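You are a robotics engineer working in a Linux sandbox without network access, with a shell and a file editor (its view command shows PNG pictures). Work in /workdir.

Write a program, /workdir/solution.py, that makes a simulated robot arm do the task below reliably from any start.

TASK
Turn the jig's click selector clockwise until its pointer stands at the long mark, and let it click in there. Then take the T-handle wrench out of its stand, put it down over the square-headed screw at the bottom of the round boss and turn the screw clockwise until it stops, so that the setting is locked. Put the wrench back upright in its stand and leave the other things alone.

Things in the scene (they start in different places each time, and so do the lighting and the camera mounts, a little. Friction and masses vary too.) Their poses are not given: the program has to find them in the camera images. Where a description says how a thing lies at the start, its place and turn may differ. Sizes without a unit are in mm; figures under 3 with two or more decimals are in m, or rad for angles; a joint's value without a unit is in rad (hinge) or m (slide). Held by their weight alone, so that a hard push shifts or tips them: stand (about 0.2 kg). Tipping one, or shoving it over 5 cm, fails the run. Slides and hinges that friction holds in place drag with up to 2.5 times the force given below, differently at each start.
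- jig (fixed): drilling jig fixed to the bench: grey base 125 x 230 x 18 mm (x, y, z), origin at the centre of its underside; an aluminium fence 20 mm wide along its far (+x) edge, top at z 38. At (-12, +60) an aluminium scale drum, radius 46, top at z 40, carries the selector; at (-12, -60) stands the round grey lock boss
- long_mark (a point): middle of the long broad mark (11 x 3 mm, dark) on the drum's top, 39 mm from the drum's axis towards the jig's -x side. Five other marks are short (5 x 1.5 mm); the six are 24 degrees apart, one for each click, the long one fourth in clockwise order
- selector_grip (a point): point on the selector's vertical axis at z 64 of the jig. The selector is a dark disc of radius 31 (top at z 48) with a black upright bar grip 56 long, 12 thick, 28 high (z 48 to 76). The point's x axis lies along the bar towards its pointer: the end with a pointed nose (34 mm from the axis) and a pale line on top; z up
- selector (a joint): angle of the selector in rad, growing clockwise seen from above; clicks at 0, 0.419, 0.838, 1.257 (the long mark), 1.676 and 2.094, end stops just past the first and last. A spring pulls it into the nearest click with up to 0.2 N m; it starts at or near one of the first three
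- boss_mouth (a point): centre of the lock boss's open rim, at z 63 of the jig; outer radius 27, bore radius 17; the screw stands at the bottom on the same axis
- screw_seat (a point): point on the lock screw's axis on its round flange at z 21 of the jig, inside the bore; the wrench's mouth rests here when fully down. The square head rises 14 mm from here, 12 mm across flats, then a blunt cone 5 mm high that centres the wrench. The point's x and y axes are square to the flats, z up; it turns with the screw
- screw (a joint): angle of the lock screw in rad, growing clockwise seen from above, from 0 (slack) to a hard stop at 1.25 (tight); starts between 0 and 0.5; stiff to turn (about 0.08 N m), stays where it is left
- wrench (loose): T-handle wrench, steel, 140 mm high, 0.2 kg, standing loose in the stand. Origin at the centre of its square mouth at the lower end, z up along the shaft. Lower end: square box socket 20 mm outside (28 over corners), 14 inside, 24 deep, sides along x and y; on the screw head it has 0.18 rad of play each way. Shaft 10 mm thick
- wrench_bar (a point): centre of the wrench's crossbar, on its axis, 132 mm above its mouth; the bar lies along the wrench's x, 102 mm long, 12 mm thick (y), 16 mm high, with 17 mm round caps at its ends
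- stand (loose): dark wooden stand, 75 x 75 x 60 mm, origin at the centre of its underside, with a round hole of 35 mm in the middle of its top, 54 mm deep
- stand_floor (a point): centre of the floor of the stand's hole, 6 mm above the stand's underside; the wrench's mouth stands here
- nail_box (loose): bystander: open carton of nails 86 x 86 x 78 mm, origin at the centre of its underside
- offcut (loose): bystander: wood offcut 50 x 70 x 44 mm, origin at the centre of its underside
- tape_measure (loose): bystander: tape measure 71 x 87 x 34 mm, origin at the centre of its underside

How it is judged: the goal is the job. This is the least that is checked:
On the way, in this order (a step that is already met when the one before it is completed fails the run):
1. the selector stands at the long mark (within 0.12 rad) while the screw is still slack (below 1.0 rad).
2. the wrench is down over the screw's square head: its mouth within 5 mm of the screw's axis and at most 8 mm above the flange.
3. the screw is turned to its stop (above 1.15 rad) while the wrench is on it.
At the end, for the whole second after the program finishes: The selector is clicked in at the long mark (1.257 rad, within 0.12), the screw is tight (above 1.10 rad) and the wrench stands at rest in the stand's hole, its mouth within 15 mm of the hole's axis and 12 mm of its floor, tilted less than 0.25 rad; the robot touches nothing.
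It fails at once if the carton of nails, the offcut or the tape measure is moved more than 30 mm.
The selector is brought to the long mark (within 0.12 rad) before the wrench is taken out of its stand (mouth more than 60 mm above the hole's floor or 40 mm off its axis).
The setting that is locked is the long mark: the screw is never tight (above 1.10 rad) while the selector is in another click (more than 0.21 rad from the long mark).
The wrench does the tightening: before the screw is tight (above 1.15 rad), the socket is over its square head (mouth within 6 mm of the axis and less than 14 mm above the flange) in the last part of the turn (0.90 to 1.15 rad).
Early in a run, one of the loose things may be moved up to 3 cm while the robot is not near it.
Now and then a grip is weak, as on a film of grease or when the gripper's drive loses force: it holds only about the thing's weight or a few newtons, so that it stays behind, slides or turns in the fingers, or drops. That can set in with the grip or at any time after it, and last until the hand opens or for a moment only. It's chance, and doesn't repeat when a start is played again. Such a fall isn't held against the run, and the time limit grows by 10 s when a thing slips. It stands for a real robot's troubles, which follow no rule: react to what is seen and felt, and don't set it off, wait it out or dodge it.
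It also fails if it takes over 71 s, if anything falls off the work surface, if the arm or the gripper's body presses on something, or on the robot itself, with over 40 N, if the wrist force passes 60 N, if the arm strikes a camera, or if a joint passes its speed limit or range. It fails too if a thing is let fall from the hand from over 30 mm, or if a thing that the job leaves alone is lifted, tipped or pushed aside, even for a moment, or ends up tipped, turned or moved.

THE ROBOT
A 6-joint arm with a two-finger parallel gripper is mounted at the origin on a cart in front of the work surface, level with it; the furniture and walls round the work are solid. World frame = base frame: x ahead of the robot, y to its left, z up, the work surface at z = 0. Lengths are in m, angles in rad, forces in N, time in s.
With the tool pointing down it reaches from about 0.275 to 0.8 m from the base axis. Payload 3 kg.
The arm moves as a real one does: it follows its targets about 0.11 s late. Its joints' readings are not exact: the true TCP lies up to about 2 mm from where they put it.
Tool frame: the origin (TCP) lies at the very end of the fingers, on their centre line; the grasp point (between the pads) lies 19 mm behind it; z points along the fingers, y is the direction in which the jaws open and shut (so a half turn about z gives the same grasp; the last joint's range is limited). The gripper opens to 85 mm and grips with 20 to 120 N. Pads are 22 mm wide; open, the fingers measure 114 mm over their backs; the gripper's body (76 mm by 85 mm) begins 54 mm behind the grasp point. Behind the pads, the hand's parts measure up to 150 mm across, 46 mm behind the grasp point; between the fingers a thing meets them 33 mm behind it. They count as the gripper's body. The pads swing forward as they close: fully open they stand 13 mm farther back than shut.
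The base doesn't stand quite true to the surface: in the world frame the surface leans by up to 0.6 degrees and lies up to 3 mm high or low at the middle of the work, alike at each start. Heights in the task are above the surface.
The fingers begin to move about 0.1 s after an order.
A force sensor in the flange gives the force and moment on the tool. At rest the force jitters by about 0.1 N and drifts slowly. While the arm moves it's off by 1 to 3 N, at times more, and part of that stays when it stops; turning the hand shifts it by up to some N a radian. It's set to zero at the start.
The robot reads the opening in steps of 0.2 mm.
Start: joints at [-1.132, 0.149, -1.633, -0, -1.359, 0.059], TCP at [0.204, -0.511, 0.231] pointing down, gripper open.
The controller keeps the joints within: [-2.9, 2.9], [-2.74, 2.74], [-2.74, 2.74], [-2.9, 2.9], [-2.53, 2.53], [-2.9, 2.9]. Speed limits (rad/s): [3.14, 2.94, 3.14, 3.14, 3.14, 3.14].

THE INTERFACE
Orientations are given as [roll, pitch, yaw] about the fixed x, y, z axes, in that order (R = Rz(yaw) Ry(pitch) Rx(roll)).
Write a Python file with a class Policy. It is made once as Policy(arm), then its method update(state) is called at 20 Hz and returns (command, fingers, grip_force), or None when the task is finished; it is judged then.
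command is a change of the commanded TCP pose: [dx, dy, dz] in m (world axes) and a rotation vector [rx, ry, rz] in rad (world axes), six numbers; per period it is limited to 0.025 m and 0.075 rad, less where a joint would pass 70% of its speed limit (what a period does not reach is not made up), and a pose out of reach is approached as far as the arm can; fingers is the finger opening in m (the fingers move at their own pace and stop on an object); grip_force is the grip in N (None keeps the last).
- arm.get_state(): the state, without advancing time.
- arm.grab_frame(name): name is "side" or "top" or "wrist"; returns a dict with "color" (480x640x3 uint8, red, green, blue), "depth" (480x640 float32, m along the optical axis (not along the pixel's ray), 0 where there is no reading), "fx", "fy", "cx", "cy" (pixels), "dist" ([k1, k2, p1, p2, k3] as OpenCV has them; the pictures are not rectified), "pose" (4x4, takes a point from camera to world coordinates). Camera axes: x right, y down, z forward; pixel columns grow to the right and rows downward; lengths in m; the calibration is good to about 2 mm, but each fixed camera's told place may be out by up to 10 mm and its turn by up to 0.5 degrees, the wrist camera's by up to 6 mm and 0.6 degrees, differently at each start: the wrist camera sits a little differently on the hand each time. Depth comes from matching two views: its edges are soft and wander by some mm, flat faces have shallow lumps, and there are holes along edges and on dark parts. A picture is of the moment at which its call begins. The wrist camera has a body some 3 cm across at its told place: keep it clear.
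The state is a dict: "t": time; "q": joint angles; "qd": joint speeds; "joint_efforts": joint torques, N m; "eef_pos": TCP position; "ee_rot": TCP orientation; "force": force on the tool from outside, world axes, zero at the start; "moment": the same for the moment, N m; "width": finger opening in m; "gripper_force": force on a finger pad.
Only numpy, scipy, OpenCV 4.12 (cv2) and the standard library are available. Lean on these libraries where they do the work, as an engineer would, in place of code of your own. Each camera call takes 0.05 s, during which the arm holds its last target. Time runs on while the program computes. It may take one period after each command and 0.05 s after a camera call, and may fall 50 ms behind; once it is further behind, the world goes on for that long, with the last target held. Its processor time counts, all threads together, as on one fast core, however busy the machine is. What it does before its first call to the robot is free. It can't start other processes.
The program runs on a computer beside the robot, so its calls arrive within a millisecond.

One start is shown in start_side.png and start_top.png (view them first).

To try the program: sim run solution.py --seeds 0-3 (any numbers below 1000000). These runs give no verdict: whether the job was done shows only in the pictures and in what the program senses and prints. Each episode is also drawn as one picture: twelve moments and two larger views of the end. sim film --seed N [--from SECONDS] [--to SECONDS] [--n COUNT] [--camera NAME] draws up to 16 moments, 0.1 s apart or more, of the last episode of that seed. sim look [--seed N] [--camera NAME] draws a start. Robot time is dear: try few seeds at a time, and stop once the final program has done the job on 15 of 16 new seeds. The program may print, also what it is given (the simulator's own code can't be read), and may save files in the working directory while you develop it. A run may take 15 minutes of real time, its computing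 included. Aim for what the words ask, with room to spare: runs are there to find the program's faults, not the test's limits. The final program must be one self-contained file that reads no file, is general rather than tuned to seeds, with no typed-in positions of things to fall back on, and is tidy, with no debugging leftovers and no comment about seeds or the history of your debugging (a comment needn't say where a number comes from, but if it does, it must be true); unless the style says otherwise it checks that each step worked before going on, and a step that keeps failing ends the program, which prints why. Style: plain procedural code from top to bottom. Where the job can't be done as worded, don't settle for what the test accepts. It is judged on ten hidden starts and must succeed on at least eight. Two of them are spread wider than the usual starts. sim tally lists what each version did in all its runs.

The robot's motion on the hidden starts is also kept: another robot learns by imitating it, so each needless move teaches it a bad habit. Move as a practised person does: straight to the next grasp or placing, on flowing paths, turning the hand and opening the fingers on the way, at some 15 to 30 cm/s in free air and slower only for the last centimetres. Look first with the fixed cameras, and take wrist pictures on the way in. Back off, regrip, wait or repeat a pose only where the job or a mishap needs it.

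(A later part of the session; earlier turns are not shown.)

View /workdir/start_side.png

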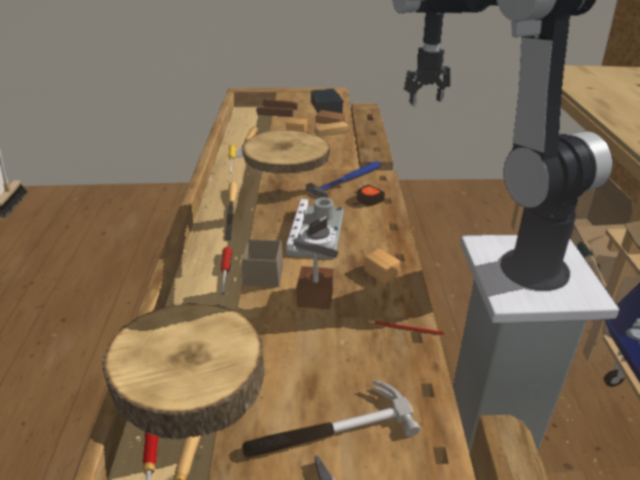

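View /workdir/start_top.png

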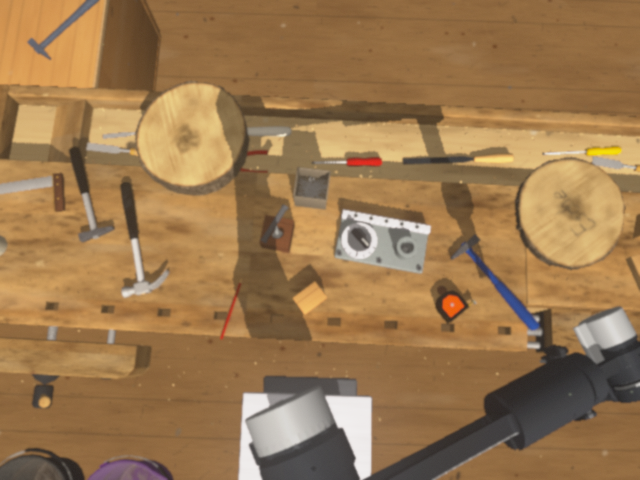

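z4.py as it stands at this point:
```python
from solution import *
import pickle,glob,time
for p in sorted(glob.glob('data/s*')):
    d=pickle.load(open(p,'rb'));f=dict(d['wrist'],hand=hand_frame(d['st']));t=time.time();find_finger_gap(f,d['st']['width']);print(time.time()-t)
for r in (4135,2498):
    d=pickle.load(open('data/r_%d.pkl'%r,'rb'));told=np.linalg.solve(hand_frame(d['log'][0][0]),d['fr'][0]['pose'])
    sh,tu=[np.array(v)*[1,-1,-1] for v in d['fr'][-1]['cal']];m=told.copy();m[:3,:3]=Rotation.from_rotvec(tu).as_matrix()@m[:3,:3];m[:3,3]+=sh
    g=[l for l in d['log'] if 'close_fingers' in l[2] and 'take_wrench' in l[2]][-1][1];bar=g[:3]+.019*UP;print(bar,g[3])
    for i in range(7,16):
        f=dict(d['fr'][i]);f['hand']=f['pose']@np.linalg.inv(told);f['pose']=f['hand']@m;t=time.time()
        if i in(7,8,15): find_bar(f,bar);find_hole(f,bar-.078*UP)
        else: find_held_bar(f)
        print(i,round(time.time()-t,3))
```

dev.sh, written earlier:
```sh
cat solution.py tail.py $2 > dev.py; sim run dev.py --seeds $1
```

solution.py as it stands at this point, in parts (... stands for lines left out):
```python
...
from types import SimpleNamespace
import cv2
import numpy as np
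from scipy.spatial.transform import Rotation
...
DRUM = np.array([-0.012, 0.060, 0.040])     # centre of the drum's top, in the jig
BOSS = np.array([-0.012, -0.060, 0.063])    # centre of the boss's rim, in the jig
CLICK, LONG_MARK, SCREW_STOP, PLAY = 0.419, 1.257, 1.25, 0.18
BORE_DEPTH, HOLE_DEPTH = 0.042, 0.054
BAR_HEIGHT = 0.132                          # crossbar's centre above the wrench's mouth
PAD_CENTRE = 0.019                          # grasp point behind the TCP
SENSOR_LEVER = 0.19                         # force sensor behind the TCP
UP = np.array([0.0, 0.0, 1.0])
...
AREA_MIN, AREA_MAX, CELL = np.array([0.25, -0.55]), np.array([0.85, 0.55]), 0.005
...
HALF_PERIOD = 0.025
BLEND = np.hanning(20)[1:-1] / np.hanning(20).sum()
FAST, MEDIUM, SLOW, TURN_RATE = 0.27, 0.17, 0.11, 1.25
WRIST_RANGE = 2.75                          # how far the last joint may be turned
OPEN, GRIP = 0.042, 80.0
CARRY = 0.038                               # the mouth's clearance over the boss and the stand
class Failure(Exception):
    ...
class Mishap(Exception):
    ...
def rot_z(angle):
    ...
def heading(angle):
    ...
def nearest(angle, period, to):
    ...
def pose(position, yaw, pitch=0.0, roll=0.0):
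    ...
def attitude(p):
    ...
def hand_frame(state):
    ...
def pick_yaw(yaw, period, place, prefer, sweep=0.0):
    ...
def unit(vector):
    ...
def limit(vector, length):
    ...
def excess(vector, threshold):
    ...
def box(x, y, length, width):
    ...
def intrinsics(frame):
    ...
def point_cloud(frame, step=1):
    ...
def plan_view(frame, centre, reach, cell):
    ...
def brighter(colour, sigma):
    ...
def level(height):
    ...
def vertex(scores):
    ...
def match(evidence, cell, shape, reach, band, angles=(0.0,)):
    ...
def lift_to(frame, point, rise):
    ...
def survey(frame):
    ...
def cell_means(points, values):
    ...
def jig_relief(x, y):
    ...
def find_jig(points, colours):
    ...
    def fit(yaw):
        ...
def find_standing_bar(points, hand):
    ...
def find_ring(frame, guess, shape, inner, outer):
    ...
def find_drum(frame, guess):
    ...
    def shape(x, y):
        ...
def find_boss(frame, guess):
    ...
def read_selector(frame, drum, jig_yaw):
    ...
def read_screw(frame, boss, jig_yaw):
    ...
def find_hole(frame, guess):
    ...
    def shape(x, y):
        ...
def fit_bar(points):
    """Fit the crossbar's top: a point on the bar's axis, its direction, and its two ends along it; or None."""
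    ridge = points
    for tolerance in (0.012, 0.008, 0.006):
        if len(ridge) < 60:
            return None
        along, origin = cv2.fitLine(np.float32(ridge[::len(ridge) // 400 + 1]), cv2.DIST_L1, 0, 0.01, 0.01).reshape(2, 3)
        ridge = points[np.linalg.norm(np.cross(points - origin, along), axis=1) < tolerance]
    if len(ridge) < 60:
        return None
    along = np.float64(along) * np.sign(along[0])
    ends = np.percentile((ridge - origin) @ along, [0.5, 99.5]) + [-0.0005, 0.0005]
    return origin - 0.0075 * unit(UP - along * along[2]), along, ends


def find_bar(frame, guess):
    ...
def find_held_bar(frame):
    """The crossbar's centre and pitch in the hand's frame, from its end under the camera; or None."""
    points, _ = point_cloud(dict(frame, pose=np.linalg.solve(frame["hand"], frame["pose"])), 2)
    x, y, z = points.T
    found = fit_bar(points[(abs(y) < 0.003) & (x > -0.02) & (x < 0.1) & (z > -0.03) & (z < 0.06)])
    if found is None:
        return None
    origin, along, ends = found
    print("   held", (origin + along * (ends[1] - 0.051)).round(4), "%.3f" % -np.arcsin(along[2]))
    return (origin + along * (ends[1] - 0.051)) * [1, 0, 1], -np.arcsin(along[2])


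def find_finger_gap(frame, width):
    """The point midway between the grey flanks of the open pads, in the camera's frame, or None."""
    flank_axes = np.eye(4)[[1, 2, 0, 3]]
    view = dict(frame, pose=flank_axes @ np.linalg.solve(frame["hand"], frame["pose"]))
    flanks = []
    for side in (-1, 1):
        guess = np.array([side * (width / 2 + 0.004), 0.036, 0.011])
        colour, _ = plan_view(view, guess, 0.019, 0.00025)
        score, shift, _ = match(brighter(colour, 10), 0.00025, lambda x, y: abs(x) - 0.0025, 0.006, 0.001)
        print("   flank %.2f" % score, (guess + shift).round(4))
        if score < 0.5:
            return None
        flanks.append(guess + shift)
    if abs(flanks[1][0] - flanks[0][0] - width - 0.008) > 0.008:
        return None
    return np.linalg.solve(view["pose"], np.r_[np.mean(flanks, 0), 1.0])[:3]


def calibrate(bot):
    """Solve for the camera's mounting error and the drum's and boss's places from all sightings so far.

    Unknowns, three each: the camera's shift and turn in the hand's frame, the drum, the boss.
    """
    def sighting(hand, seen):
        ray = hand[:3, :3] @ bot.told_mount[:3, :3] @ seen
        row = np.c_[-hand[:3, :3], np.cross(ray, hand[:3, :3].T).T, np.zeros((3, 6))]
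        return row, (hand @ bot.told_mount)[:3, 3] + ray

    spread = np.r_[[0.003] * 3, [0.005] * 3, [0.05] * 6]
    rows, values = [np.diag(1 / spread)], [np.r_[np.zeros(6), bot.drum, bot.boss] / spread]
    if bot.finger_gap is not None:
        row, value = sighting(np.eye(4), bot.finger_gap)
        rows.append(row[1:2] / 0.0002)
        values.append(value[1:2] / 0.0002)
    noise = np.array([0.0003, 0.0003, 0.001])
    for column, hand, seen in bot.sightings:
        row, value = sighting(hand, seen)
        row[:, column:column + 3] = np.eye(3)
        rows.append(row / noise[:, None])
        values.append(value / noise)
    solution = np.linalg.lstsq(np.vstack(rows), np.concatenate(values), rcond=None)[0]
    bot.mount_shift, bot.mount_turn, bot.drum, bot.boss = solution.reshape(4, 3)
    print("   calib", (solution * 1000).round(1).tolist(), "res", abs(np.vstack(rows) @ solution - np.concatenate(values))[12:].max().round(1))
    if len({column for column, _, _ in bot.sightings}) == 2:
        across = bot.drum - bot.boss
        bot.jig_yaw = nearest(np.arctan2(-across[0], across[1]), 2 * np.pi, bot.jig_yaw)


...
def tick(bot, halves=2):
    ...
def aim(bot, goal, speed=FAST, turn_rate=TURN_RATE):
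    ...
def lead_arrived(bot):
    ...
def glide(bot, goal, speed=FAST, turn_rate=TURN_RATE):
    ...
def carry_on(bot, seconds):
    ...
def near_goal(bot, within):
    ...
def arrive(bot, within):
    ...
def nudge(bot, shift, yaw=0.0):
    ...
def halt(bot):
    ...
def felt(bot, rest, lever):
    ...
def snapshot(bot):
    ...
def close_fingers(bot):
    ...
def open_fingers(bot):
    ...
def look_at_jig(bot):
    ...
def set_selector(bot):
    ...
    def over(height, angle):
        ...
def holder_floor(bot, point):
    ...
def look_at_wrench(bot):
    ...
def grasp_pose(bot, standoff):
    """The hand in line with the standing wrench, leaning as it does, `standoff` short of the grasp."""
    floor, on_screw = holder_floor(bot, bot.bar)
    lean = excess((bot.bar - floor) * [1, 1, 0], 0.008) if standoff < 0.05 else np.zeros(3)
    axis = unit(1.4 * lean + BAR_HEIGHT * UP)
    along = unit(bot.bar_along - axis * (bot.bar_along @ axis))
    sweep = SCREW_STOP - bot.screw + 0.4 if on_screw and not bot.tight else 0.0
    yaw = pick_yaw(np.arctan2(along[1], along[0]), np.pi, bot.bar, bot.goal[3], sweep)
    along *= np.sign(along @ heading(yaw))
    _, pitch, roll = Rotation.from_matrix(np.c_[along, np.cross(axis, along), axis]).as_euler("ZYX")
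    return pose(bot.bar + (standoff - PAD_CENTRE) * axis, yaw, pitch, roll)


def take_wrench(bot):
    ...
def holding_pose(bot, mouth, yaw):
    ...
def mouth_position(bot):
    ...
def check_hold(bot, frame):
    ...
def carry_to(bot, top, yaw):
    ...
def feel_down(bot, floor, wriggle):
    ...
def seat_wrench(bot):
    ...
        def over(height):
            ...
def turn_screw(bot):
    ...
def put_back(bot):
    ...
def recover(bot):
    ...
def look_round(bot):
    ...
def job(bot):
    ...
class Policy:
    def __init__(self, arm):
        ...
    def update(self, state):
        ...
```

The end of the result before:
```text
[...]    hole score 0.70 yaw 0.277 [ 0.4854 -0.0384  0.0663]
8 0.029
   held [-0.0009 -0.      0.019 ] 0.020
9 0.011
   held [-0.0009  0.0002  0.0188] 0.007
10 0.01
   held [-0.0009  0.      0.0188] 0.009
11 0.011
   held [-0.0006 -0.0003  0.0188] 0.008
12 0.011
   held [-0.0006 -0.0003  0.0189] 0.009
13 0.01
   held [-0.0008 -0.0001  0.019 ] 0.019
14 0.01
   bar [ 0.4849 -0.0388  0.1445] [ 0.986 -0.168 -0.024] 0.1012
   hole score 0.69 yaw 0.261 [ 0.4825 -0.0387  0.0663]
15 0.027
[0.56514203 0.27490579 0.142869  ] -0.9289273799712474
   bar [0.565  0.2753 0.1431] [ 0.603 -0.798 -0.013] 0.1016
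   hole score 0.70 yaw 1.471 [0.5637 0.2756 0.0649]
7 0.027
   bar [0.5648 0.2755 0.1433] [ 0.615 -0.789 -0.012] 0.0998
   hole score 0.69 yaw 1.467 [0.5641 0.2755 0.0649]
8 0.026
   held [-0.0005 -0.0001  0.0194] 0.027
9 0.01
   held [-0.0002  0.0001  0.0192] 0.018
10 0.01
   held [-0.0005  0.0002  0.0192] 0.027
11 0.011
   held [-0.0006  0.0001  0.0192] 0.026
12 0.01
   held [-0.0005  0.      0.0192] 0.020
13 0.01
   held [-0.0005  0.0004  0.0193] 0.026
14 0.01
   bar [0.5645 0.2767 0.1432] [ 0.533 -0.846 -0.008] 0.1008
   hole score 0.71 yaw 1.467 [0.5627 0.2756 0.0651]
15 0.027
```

```bash
cd /workdir; cat > z5.py <<'E'
from solution import *
import pickle,glob,time
np.set_printoptions(precision=1,suppress=True,linewidth=200,floatmode='fixed')
for r in (4135,2498):
    d=pickle.load(open('data/r_%d.pkl'%r,'rb'));told=np.linalg.solve(hand_frame(d['log'][0][0]),d['fr'][0]['pose'])
    sh,tu=[np.array(v)*[1,-1,-1] for v in d['fr'][-1]['cal']];m=told.copy();m[:3,:3]=Rotation.from_rotvec(tu).as_matrix()@m[:3,:3];m[:3,3]+=sh
    g=[l for l in d['log'] if 'close_fingers' in l[2] and 'take_wrench' in l[2]][-1][0]
    for i in range(7,15):
        f=dict(d['fr'][i]);f['hand']=f['pose']@np.linalg.inv(told);f['pose']=m if i>8 else np.linalg.inv(hand_frame(g))@f['hand']@m
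        P,_=point_cloud(f);P=P[(abs(P[:,1])<.002)&(abs(P[:,2]-.025)<.02)]
        print(i,np.array([np.median(np.r_[P[abs(P[:,0]-x)<.0025,2]]) if (abs(P[:,0]-x)<.0025).any() else 0 for x in np.arange(-.05,.056,.005)])*1e3)
    for i in (2,4,5,6,7,8,10,14):
        f=dict(d['fr'][i]);f['pose']=f['pose']@np.linalg.inv(told)@m;P,_=point_cloud(f,4);P=P[abs(P[:,2]-.005)<.006];A=np.c_[P[:,:2]-[.5,0],np.ones(len(P))]
        w=np.linalg.lstsq(A,P[:,2],rcond=None)[0];k=abs(A@w-P[:,2])<.0015;print('bench',f['st']['ee_rot'][2].round(2),np.linalg.lstsq(A[k],P[k,2],rcond=None)[0]*1e3)
E
python3 z5.py
```

```text
7 [26.2 27.3 26.9 26.9 26.9 26.9 26.9 26.6 26.4 26.7 26.3 26.3 26.1 26.2 26.7 26.4 26.2 26.3 26.1 26.3 23.5  0.0]
8 [26.8 27.1 26.9 26.9 26.8 26.8 26.7 26.7 26.6 26.5 26.6 26.4 26.6 26.7 26.4 26.4 26.2 26.2 26.1 26.0 24.9  0.0]
9 [ 0.0  0.0  0.0  0.0 26.7 26.7 26.6 26.6 26.5 26.2 26.4 26.5 26.4 26.2 26.2 26.2 26.2 26.1 26.2 26.1 24.5  0.0]
10 [ 0.0  0.0  0.0  0.0 26.6 26.7 26.7 26.7 26.6 26.3 26.3 26.3 26.4 26.3 26.2 26.2 26.1 26.0 26.1 26.1 24.5  0.0]
11 [ 0.0  0.0  0.0  0.0 26.7 26.6 26.6 26.6 26.5 26.5 26.3 26.3 26.4 26.2 26.1 26.3 26.2 26.1 26.1 26.0 24.5  0.0]
12 [ 0.0  0.0  0.0  0.0 26.7 26.8 26.5 26.6 26.7 26.3 26.4 26.4 26.5 26.3 26.2 26.1 26.1 26.2 26.1 26.2 24.6  0.0]
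13 [ 0.0  0.0  0.0  0.0 26.4 26.7 26.5 26.6 26.4 26.4 26.3 26.3 26.4 26.1 26.3 26.3 26.3 26.3 26.3 26.4 24.8  0.0]
14 [ 0.0  0.0  0.0  0.0 26.6 26.6 26.6 26.6 26.4 26.4 26.4 26.3 26.5 26.2 26.2 26.3 26.1 26.2 26.1 26.1 23.7  0.0]
bench -0.09 [-12.1   8.6   5.8]
bench 0.02 [-13.2   8.1   5.4]
bench 0.59 [-15.4   6.7   5.6]
bench -0.39 [-12.0   8.3   5.1]
bench 0.31 [-13.4   8.7   6.3]
bench 0.33 [-13.5   8.5   6.5]
bench 0.62 [-13.8   8.0   6.0]
bench -0.17 [-11.7   9.1   6.2]
7 [27.2 27.3 27.4 27.4 26.9 26.8 26.8 26.7 26.8 27.0 26.8 26.7 26.6 26.4 26.6 26.5 26.4 26.3 26.1 26.1 25.2  0.0]
8 [26.6 27.1 27.2 27.2 27.2 27.1 27.1 27.0 26.6 26.7 26.5 26.7 26.5 26.5 26.4 26.3 26.3 26.2 26.1 26.3 23.8  0.0]
9 [ 0.0  0.0  0.0  0.0 28.4 28.3 27.3 27.1 26.7 26.8 26.6 26.5 26.6 26.4 26.2 26.1 26.3 26.2 26.0 26.0 24.6  0.0]
10 [ 0.0  0.0  0.0  0.0 29.4 29.4 27.5 27.1 26.9 26.7 26.6 26.3 26.4 26.3 26.3 26.2 26.1 26.1 25.9 26.0 25.2  0.0]
11 [ 0.0  0.0  0.0  0.0 29.5 28.5 27.6 27.1 26.9 26.6 26.5 26.5 26.5 26.2 26.3 26.0 26.2 26.1 25.9 25.9 24.9  0.0]
12 [ 0.0  0.0  0.0  0.0 29.6 28.4 27.3 27.1 26.7 26.5 26.5 26.6 26.5 26.5 26.2 26.0 26.1 26.2 26.0 26.0 24.4  0.0]
13 [ 0.0  0.0  0.0  0.0 28.1 28.0 27.5 27.1 26.9 26.6 26.6 26.5 26.6 26.4 26.3 26.2 26.2 26.2 26.1 26.1 24.8  0.0]
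14 [ 0.0  0.0  0.0  0.0 27.7 27.9 28.0 27.1 26.8 26.8 26.7 26.4 26.5 26.3 26.1 26.1 26.2 26.1 26.0 26.0 24.4  0.0]
bench 0.53 [-10.2   3.7   5.2]
bench 0.76 [-10.8   3.1   5.1]
bench 0.78 [-11.0   2.8   5.0]
bench 0.36 [-12.2   3.4   5.1]
bench -0.91 [-14.8   5.3   4.4]
bench -0.94 [-14.9   5.4   4.4]
bench 0.08 [-12.6   4.1   5.3]
bench -1.02 [-14.9   6.0   4.4]
```

```bash
cd /workdir; cat > ed.py <<'E'
s=open('solution.py').read()
def sub(a,b,new):
    global s
    i=s.index(a);j=s.index(b,i);s=s[:i]+new+s[j:]
def rep(a,b):
    global s
    assert s.count(a)==1,(s.count(a),a);s=s.replace(a,b)
def done(): open('solution.py','w').write(s)
E
cat > e2.py <<'E'
from ed import *
sub('''    ridge = points
''','''    return origin - 0.0075''','''    shank = points
    for tolerance in (0.012, 0.006, 0.006):
        if len(shank) < 60:
            return None
        along, origin = cv2.fitLine(np.float32(shank[::len(shank) // 400 + 1]), cv2.DIST_L1, 0, 0.01, 0.01).reshape(2, 3)
        along = np.float64(along) * np.copysign(1.0, along[0])
        ridge = points[np.linalg.norm(np.cross(points - origin, along), axis=1) < tolerance]
        if len(ridge) < 60:
            return None
        station = (ridge - origin) @ along
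        ends = np.percentile(station, [0.5, 99.5]) + [-0.0005, 0.0005]
        shank = ridge[(station > ends[0] + 0.007) & (station < ends[1] - 0.007)]
''')
rep("(abs(y) < 0.003) & (x > -0.02)","(abs(y) < 0.0025) & (x > -0.018)")
sub('''    if abs(flanks[1][0] - flanks''','def calibrate','''    scale = (width + 0.0078) / (flanks[1][0] - flanks[0][0])
    if abs(scale - 1) > 0.12:
        return None
    return scale * np.linalg.solve(view["pose"], np.r_[np.mean(flanks, 0), 1.0])[:3]


''')
rep('''        rows.append(row[1:2] / 0.0002)
        values.append(value[1:2] / 0.0002)
''','''        noise = np.array([0.0006, 0.0002])
        rows.append(row[:2] / noise[:, None])
        values.append((value[:2] - [0.011, 0.0]) / noise)
''')
sub('''    lean = excess(''','''    sweep = SCREW''','''    along = bot.bar_along
    axis = 1.4 * excess((bot.bar - floor) * [1, 1, 0], 0.008) + BAR_HEIGHT * UP
    axis = unit(axis - along * (axis @ along)) if standoff < 0.05 else UP
''')
rep("along *= np.sign(along @ heading(yaw))","along = unit(along - axis * (along @ axis)) * np.sign(along @ heading(yaw))")
rep('''        print("   flank %.2f" % score, (guess + shift).round(4))\n''','')
done()
E
python3 e2.py; python3 z4.py | grep -E "held|bar"; sh dev.sh 0-3
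```

```text
   bar [ 0.4852 -0.0389  0.1444] [ 0.957  0.29  -0.007] 0.1015
   bar [ 0.486  -0.0396  0.1447] [ 0.956  0.292 -0.011] 0.1013
   held [-0.0008 -0.0001  0.0188] -0.000
   held [-0.001  -0.0002  0.0189] 0.007
   held [-0.0009  0.0004  0.0188] 0.003
   held [-0.0006 -0.0003  0.0188] 0.004
   held [-0.0005 -0.0001  0.0187] -0.004
   held [-0.0008  0.0003  0.019 ] 0.015
   bar [ 0.4848 -0.0385  0.1447] [ 0.98  -0.198 -0.014] 0.1012
   bar [0.5647 0.2751 0.1434] [ 0.599 -0.801 -0.007] 0.1015
   bar [0.5644 0.2752 0.1433] [ 0.609 -0.793 -0.014] 0.0997
   held [-0.0004 -0.0001  0.0192] 0.018
   held [-0.0002 -0.0001  0.0189] 0.009
   held [-0.0004 -0.0003  0.019 ] 0.012
   held [-0.0005 -0.0003  0.019 ] 0.010
   held [-0.0005 -0.0002  0.0192] 0.015
   held [-0.0006  0.0001  0.0194] 0.024
   bar [0.5644 0.2765 0.1434] [ 0.518 -0.855 -0.015] 0.1003
seed 0: ran (21.45 s, 0.1 s of it while the program computed)
  peaks (forces smoothed over 0.04 s; joint_speed as a share of its limit): {'wrist_N': 33.13, 'joint_speed': 0.4}
  printed:
     2.80    ring 0.027 score 0.87 cover 0.98 [0.5005 0.1163 0.0697]
     2.80    calib [2.5, 2.7, -0.0, 0.8, -0.7, -0.6, 552.5, 229.9, 40.0, 503.5, 119.0, 69.7] res 0.2
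     2.80    screw 0.61 0.342
     3.05    ring 0.027 score 0.75 cover 0.98 [0.5036 0.1187 0.0692]
     3.05    calib [2.5, 2.7, -0.0, 0.2, -1.1, -1.6, 552.5, 229.9, 40.0, 503.7, 118.7, 69.4] res 0.4
     3.05    screw 0.64 0.330
     3.30    ring 0.046 score 0.75 cover 0.91 [0.5486 0.2297 0.0468]
     3.30    ring 0.027 score 0.53 cover 0.99 [0.5038 0.1185 0.0689]
     3.30    calib [2.5, 2.7, -0.0, 0.2, -1.1, -1.6, 548.6, 229.7, 46.8, 503.7, 118.7, 69.4] res 0.4
     3.30    calib [2.5, 2.7, -0.0, -0.9, -1.2, -3.2, 548.7, 229.4, 46.7, 503.8, 118.4, 69.2] res 0.5
     3.30    selector 0.87 0.006
     3.30    screw 0.72 0.356
     4.10    ring 0.046 score 0.62 cover 0.90 [0.548  0.2285 0.0462]
     4.10    calib [2.7, 3.2, 0.0, -6.3, -1.8, -3.0, 548.9, 228.3, 46.2, 504.1, 117.5, 69.1] res 0.7
     4.10    selector 0.85 0.009
     7.70    ring 0.046 score 0.62 cover 0.90 [0.549  0.2283 0.0461]
     7.70    ring 0.027 score 0.80 cover 0.99 [0.5044 0.1172 0.0689]
     7.70    calib [2.7, 3.3, 0.0, -6.7, -2.0, -3.1, 549.0, 228.2, 46.1, 504.1, 117.4, 69.1] res 0.6
     7.70    calib [2.6, 3.2, 0.0, -7.1, -2.3, -4.2, 549.0, 228.1, 46.1, 504.2, 117.2, 69.0] res 0.7
     7.70    selector 0.87 1.239
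     8.95    bar [ 0.4861 -0.0364  0.1443] [ 0.965  0.263 -0.007] 0.0974
     8.95    hole score 0.67 yaw 0.278 [ 0.4849 -0.0382  0.0659]
     9.30    bar [ 0.4856 -0.0392  0.1441] [ 0.952  0.305 -0.011] 0.1014
     9.30    hole score 0.68 yaw 0.278 [ 0.4851 -0.0383  0.066 ]
    10.80    held [-0.0005 -0.0001  0.0188] -0.005
    11.70    ring 0.027 score 0.84 cover 0.98 [0.5041 0.1175 0.0692]
    11.70    calib [2.6, 3.2, -0.1, -7.4, -1.6, -4.2, 548.8, 228.1, 46.0, 504.0, 117.2, 69.0] res 0.8
    11.70    screw 0.59 0.371
    11.70    held [-0.0009 -0.0005  0.0189] -0.004
    13.90    down 0.0011 [ 0.0001 -0.0002  0.0011] [0.1 0.3 0.9] caught 0
    13.95    held [-0.0007 -0.0004  0.0188] 0.002
    16.20    stop at 1.526774480179258
    16.90    held [-0.0007 -0.      0.0187] -0.004
    17.65    held [-0.0009 -0.0001  0.0188] 0.001
    17.65    hole score 0.87 yaw 0.292 [ 0.4827 -0.0382  0.0657]
    19.10    down 0.0029 [ 0.0014 -0.0003  0.0029] [-0.6  0.7 26.3] caught 0
    20.10    bar [ 0.4849 -0.0387  0.1442] [ 0.949 -0.313 -0.016] 0.0999
    20.10    hole score 0.70 yaw 0.272 [ 0.4829 -0.0387  0.066 ]
    20.10 Done: selector at the long mark, screw tight, wrench in its stand.
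    /workdir/data/r_4135.pkl
seed 1: ran (22.68 s, 0.08 s of it while the program computed)
  peaks (forces smoothed over 0.04 s; joint_speed as a share of its limit): {'wrist_N': 27.71, 'joint_speed': 0.42}
  printed:
     1.88    ring 0.027 score 0.78 cover 0.85 [ 0.5343 -0.2434  0.0669]
     1.88    calib [1.8, -3.0, -0.0, -0.8, -0.5, 0.5, 488.6, -117.5, 40.0, 537.6, -245.2, 66.9] res 0.1
     1.88    screw 0.67 0.129
     2.13    ring 0.046 score 0.49 cover 0.73 [ 0.4953 -0.1326  0.045 ]
     2.13    ring 0.027 score 0.73 cover 0.99 [ 0.5379 -0.2452  0.0668]
     2.13    calib [1.8, -3.0, -0.0, -0.8, -0.5, 0.5, 495.3, -132.6, 45.0, 537.6, -245.2, 66.9] res 0.1
     2.13    calib [1.8, -3.2, 0.0, 0.2, -1.0, -0.4, 495.4, -132.4, 45.2, 537.8, -245.0, 66.9] res 0.4
     2.13    selector 0.73 0.824
     2.13    screw 0.64 0.146
     2.38    ring 0.046 score 0.65 cover 0.93 [ 0.4951 -0.1326  0.045 ]
     2.38    ring 0.027 score 0.81 cover 0.99 [ 0.538  -0.2452  0.0666]
     2.38    calib [1.9, -3.1, 0.1, -0.1, -0.3, 0.5, 495.1, -132.6, 45.1, 537.7, -245.1, 67.0] res 0.5
     2.38    calib [1.8, -3.1, 0.0, -0.8, -0.6, -1.1, 495.5, -132.6, 45.0, 538.0, -245.3, 66.8] res 0.6
     2.38    selector 0.91 0.819
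     2.38    screw 0.72 0.144
     2.68    ring 0.046 score 0.59 cover 0.91 [ 0.4953 -0.1332  0.0449]
     2.68    ring 0.027 score 0.76 cover 0.98 [ 0.5382 -0.2454  0.0667]
     2.68    calib [2.0, -3.0, 0.1, -2.2, 1.0, -1.1, 495.4, -133.2, 44.9, 537.9, -245.6, 66.9] res 1.1
     2.68    calib [2.0, -3.1, 0.1, -2.2, 0.6, -2.1, 495.5, -133.1, 44.9, 538.0, -245.6, 66.9] res 1.1
     2.68    selector 0.88 0.845
     5.33    ring 0.046 score 0.65 cover 0.91 [ 0.4954 -0.1331  0.0449]
     5.33    ring 0.027 score 0.76 cover 1.00 [ 0.5382 -0.2454  0.0669]
     5.33    calib [2.0, -3.1, 0.1, -1.7, 0.7, -1.8, 495.4, -133.0, 45.0, 538.0, -245.5, 66.9] res 1.1
     5.33    calib [1.9, -3.1, 0.1, -2.1, -0.1, -1.9, 495.6, -133.0, 44.9, 538.2, -245.5, 66.9] res 1.1
     5.33    selector 0.91 1.271
     7.18    bar [0.5644 0.2748 0.1432] [ 0.606 -0.796 -0.008] 0.1003
     7.18    hole score 0.68 yaw 1.462 [0.563  0.2752 0.0651]
     7.53    bar [0.5646 0.275  0.1434] [ 0.601 -0.799 -0.008] 0.0998
     7.53    hole score 0.69 yaw 1.478 [0.564  0.2757 0.0651]
     9.03    held [-0.0002  0.0005  0.0187] 0.005
    11.23    ring 0.027 score 0.80 cover 0.98 [ 0.5384 -0.2451  0.0665]
    11.23    calib [2.0, -3.0, 0.1, -2.5, -0.9, -1.5, 495.8, -132.9, 44.8, 538.4, -245.4, 66.8] res 1.0
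    11.23    screw 0.59 0.156
    11.23    held [-0.0001  0.0002  0.0189] 0.008
    13.58    down 0.0011 [-0.0002 -0.0008  0.0011] [ 0.  -0.   1.8] caught 0
    13.63    held [-0.0003 -0.0002  0.0189] 0.015
    16.13    stop at 1.5120642915845233
    16.83    held [-0.0005 -0.0001  0.0187] 0.011
    18.93    held [-0.0001  0.0004  0.0188] 0.002
    18.93    hole score 0.38 yaw 1.487 [0.5613 0.2748 0.0649]
    20.38    down 0.0027 [ 0.0009 -0.0001  0.0027] [-0.3 -0.8 19.8] caught 0
    21.33    bar [0.5659 0.2741 0.1434] [ 0.785 -0.619 -0.013] 0.1
    21.33    hole score 0.68 yaw 1.460 [0.563  0.2757 0.065 ]
    21.33 Done: selector at the long mark, screw tight, wrench in its stand.
    /workdir/data/r_2498.pkl
seed 2: ran (19.93 s, 0.08 s of it while the program computed)
  peaks (forces smoothed over 0.04 s; joint_speed as a share of its limit): {'wrist_N': 26.57, 'joint_speed': 0.49}
  printed:
     2.68    ring 0.027 score 0.89 cover 0.94 [0.5134 0.0836 0.0665]
     2.68    calib [3.7, 1.3, -0.0, 0.4, -1.1, -0.4, 556.4, 200.9, 40.0, 517.3, 85.0, 66.5] res 0.2
     2.68    screw 0.67 0.257
     2.93    ring 0.027 score 0.81 cover 0.96 [0.5174 0.0849 0.0667]
     2.93    calib [3.6, 1.3, 0.0, 0.4, -1.4, -1.1, 556.4, 200.9, 40.0, 517.5, 84.9, 66.6] res 0.2
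     2.93    screw 0.65 0.269
     3.18    ring 0.046 score 0.61 cover 0.91 [0.5562 0.1978 0.0436]
     3.18    ring 0.027 score 0.84 cover 1.00 [0.5176 0.0849 0.0669]
     3.18    calib [3.6, 1.3, -0.0, 0.4, -1.4, -1.1, 556.2, 197.8, 43.6, 517.5, 84.9, 66.6] res 0.2
     3.18    calib [3.6, 1.2, -0.0, 0.7, -1.8, -1.5, 556.3, 197.8, 43.6, 517.6, 85.0, 66.7] res 0.2
     3.18    selector 0.86 0.829
     3.18    screw 0.60 0.240
     3.53    ring 0.046 score 0.56 cover 0.92 [0.5559 0.198  0.0436]
     3.53    ring 0.027 score 0.45 cover 1.00 [0.5172 0.0853 0.0669]
     3.53    calib [3.7, 1.2, 0.0, 1.3, -1.2, -0.6, 555.9, 198.1, 43.7, 517.5, 85.1, 66.7] res 0.5
     3.53    calib [3.7, 1.2, 0.0, 2.2, -1.1, 0.6, 555.8, 198.2, 43.7, 517.4, 85.3, 66.8] res 0.5
     3.53    selector 0.90 0.828
     6.18    ring 0.046 score 0.66 cover 0.89 [0.5547 0.1983 0.0437]
     6.18    ring 0.027 score 0.53 cover 0.97 [0.5161 0.0844 0.0669]
     6.18    calib [4.1, 0.8, 0.3, 6.7, 2.4, 0.4, 555.0, 199.0, 44.4, 516.8, 86.1, 67.3] res 1.6
     6.18    calib [4.2, 0.9, 0.6, 6.4, 6.9, -0.2, 554.0, 199.0, 44.9, 515.7, 85.8, 67.8] res 1.7
     6.18    selector 0.87 1.266
     7.43    bar [ 0.4719 -0.0643  0.1433] [ 0.357 -0.934 -0.01 ] 0.0999
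     7.43    hole score 0.68 yaw 1.036 [ 0.4703 -0.0631  0.0651]
     7.78    bar [ 0.4716 -0.0644  0.1436] [ 0.383 -0.924 -0.014] 0.0998
     7.78    hole score 0.71 yaw 1.039 [ 0.4707 -0.0633  0.0653]
     9.28    held [ 0.0003 -0.      0.0184] -0.004
    10.13    ring 0.027 score 0.86 cover 0.65 [0.5161 0.0877 0.0681]
    10.13    calib [4.1, 1.3, 1.6, 4.7, 1.6, 1.0, 555.2, 198.9, 45.6, 516.9, 85.9, 68.5] res 3.1
    10.13    held [0.0003 0.0001 0.0183] -0.002
    12.33    down 0.0011 [ 0.     -0.0003  0.0011] [-0.3  0.1  0.5] caught 0
    12.38    held [ 0.0007 -0.      0.019 ] -0.002
    14.68    stop at 1.4996529666108063
    15.38    held [0.0006 0.0002 0.0188] -0.009
    16.13    held [ 0.0008 -0.0001  0.0188] -0.010
    16.13    hole score 0.86 yaw 1.024 [ 0.4692 -0.0634  0.0656]
    17.58    down 0.0025 [ 0.0009 -0.0008  0.0025] [-0.5 -0.4 22.5] caught 0
    18.58    bar [ 0.4705 -0.0657  0.144 ] [ 0.287 -0.958 -0.007] 0.1003
    18.58    hole score 0.69 yaw 1.040 [ 0.4695 -0.0645  0.066 ]
    18.58 Done: selector at the long mark, screw tight, wrench in its stand.
    /workdir/data/r_4108.pkl
seed 3: ran (21.8 s, 0.1 s of it while the program computed)
  peaks (forces smoothed over 0.04 s; joint_speed as a share of its limit): {'wrist_N': 33.5, 'joint_speed': 0.45}
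  printed:
     1.70    ring 0.027 score 0.41 cover 0.98 [ 0.4738 -0.2404  0.0709]
     1.70    calib [-1.0, 1.0, -0.0, 0.2, 0.3, -0.2, 468.2, -136.2, 40.0, 472.5, -239.6, 70.8] res 0.1
     1.70    screw 0.58 0.363
     1.95    ring 0.027 score 0.24 cover 0.94 [ 0.4716 -0.2391  0.0706]
     2.20    ring 0.046 score 0.51 cover 0.91 [ 0.4643 -0.12    0.0487]
     2.20    ring 0.027 score 0.36 cover 0.99 [ 0.4725 -0.2396  0.0704]
     2.20    calib [-1.0, 1.0, -0.0, 0.2, 0.3, -0.2, 464.3, -120.0, 48.6, 472.5, -239.6, 70.8] res 0.1
     2.20    calib [-0.9, 1.0, -0.0, 0.1, 0.5, -0.4, 464.3, -120.1, 48.7, 472.5, -239.7, 70.6] res 0.2
     2.20    selector 0.85 0.430
     2.20    screw 0.53 0.406
     2.60    ring 0.046 score 0.54 cover 0.92 [ 0.4643 -0.1202  0.0481]
     2.60    ring 0.027 score 0.81 cover 0.99 [ 0.4727 -0.2391  0.0701]
     2.60    calib [-0.9, 1.1, 0.0, -0.5, 0.7, -0.7, 464.3, -120.3, 48.4, 472.5, -239.8, 70.6] res 0.2
     2.60    calib [-1.1, 0.8, 0.0, 1.7, 0.8, -1.3, 464.1, -120.0, 48.6, 472.3, -239.3, 70.5] res 1.0
     2.60    selector 0.85 0.432
     5.80    ring 0.046 score 0.51 cover 0.91 [ 0.4646 -0.1196  0.048 ]
     5.80    ring 0.027 score 0.79 cover 0.99 [ 0.4727 -0.2386  0.0695]
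     5.80    calib [-1.2, 1.0, 0.0, -0.3, -1.1, -1.1, 464.7, -120.1, 48.2, 472.7, -239.5, 70.4] res 1.3
     5.80    calib [-1.3, 1.1, 0.0, -1.0, -3.2, -0.6, 465.1, -120.0, 48.0, 473.3, -239.3, 70.1] res 1.4
     5.80    selector 0.85 1.245
     7.25    bar [0.5658 0.1846 0.1456] [ 0.48  -0.877 -0.004] 0.1
     7.25    hole score 0.70 yaw 1.175 [0.5656 0.1855 0.0679]
     7.60    bar [0.5654 0.1855 0.1456] [ 0.506 -0.862 -0.   ] 0.1012
     7.60    hole score 0.72 yaw 1.156 [0.5656 0.1858 0.0677]
     9.10    held [0.001  0.0004 0.0182] 0.008
    11.05    ring 0.027 score 0.70 cover 0.96 [ 0.4738 -0.2393  0.07  ]
    11.05    calib [-1.1, 1.2, 0.1, -2.7, -2.2, -0.5, 465.1, -120.3, 48.1, 473.4, -239.6, 70.3] res 1.7
    11.05    screw 0.56 0.382
    11.05    held [0.0008 0.0002 0.0183] 0.009
    13.30    down 0.0007 [-0.     -0.0005  0.0007] [-0.   0.1  1.2] caught 0
    13.35    held [0.001  0.0001 0.0187] 0.018
    15.50    stop at 1.4989928178096639
    16.20    held [ 0.0011 -0.0004  0.0184] 0.003
    18.00    held [ 0.0012 -0.0002  0.0185] 0.001
    18.00    hole score 0.45 yaw 1.167 [0.5632 0.1839 0.068 ]
    19.50    down 0.0023 [0.0007 0.     0.0023] [-0.5 -0.4 18.2] caught 0
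    20.45    bar [0.5666 0.1848 0.1457] [ 0.624 -0.782 -0.009] 0.1014
    20.45    hole score 0.70 yaw 1.165 [0.5643 0.1859 0.0677]
    20.45 Done: selector at the long mark, screw tight, wrench in its stand.
    /workdir/data/r_1193.pkl
seed 0 drawn, picture: /workdir/pics/film_15_0.png
seed 1 drawn, picture: /workdir/pics/film_15_1.png
seed 2 drawn, picture: /workdir/pics/film_15_2.png
seed 3 drawn, picture: /workdir/pics/film_15_3.png
4 run
```

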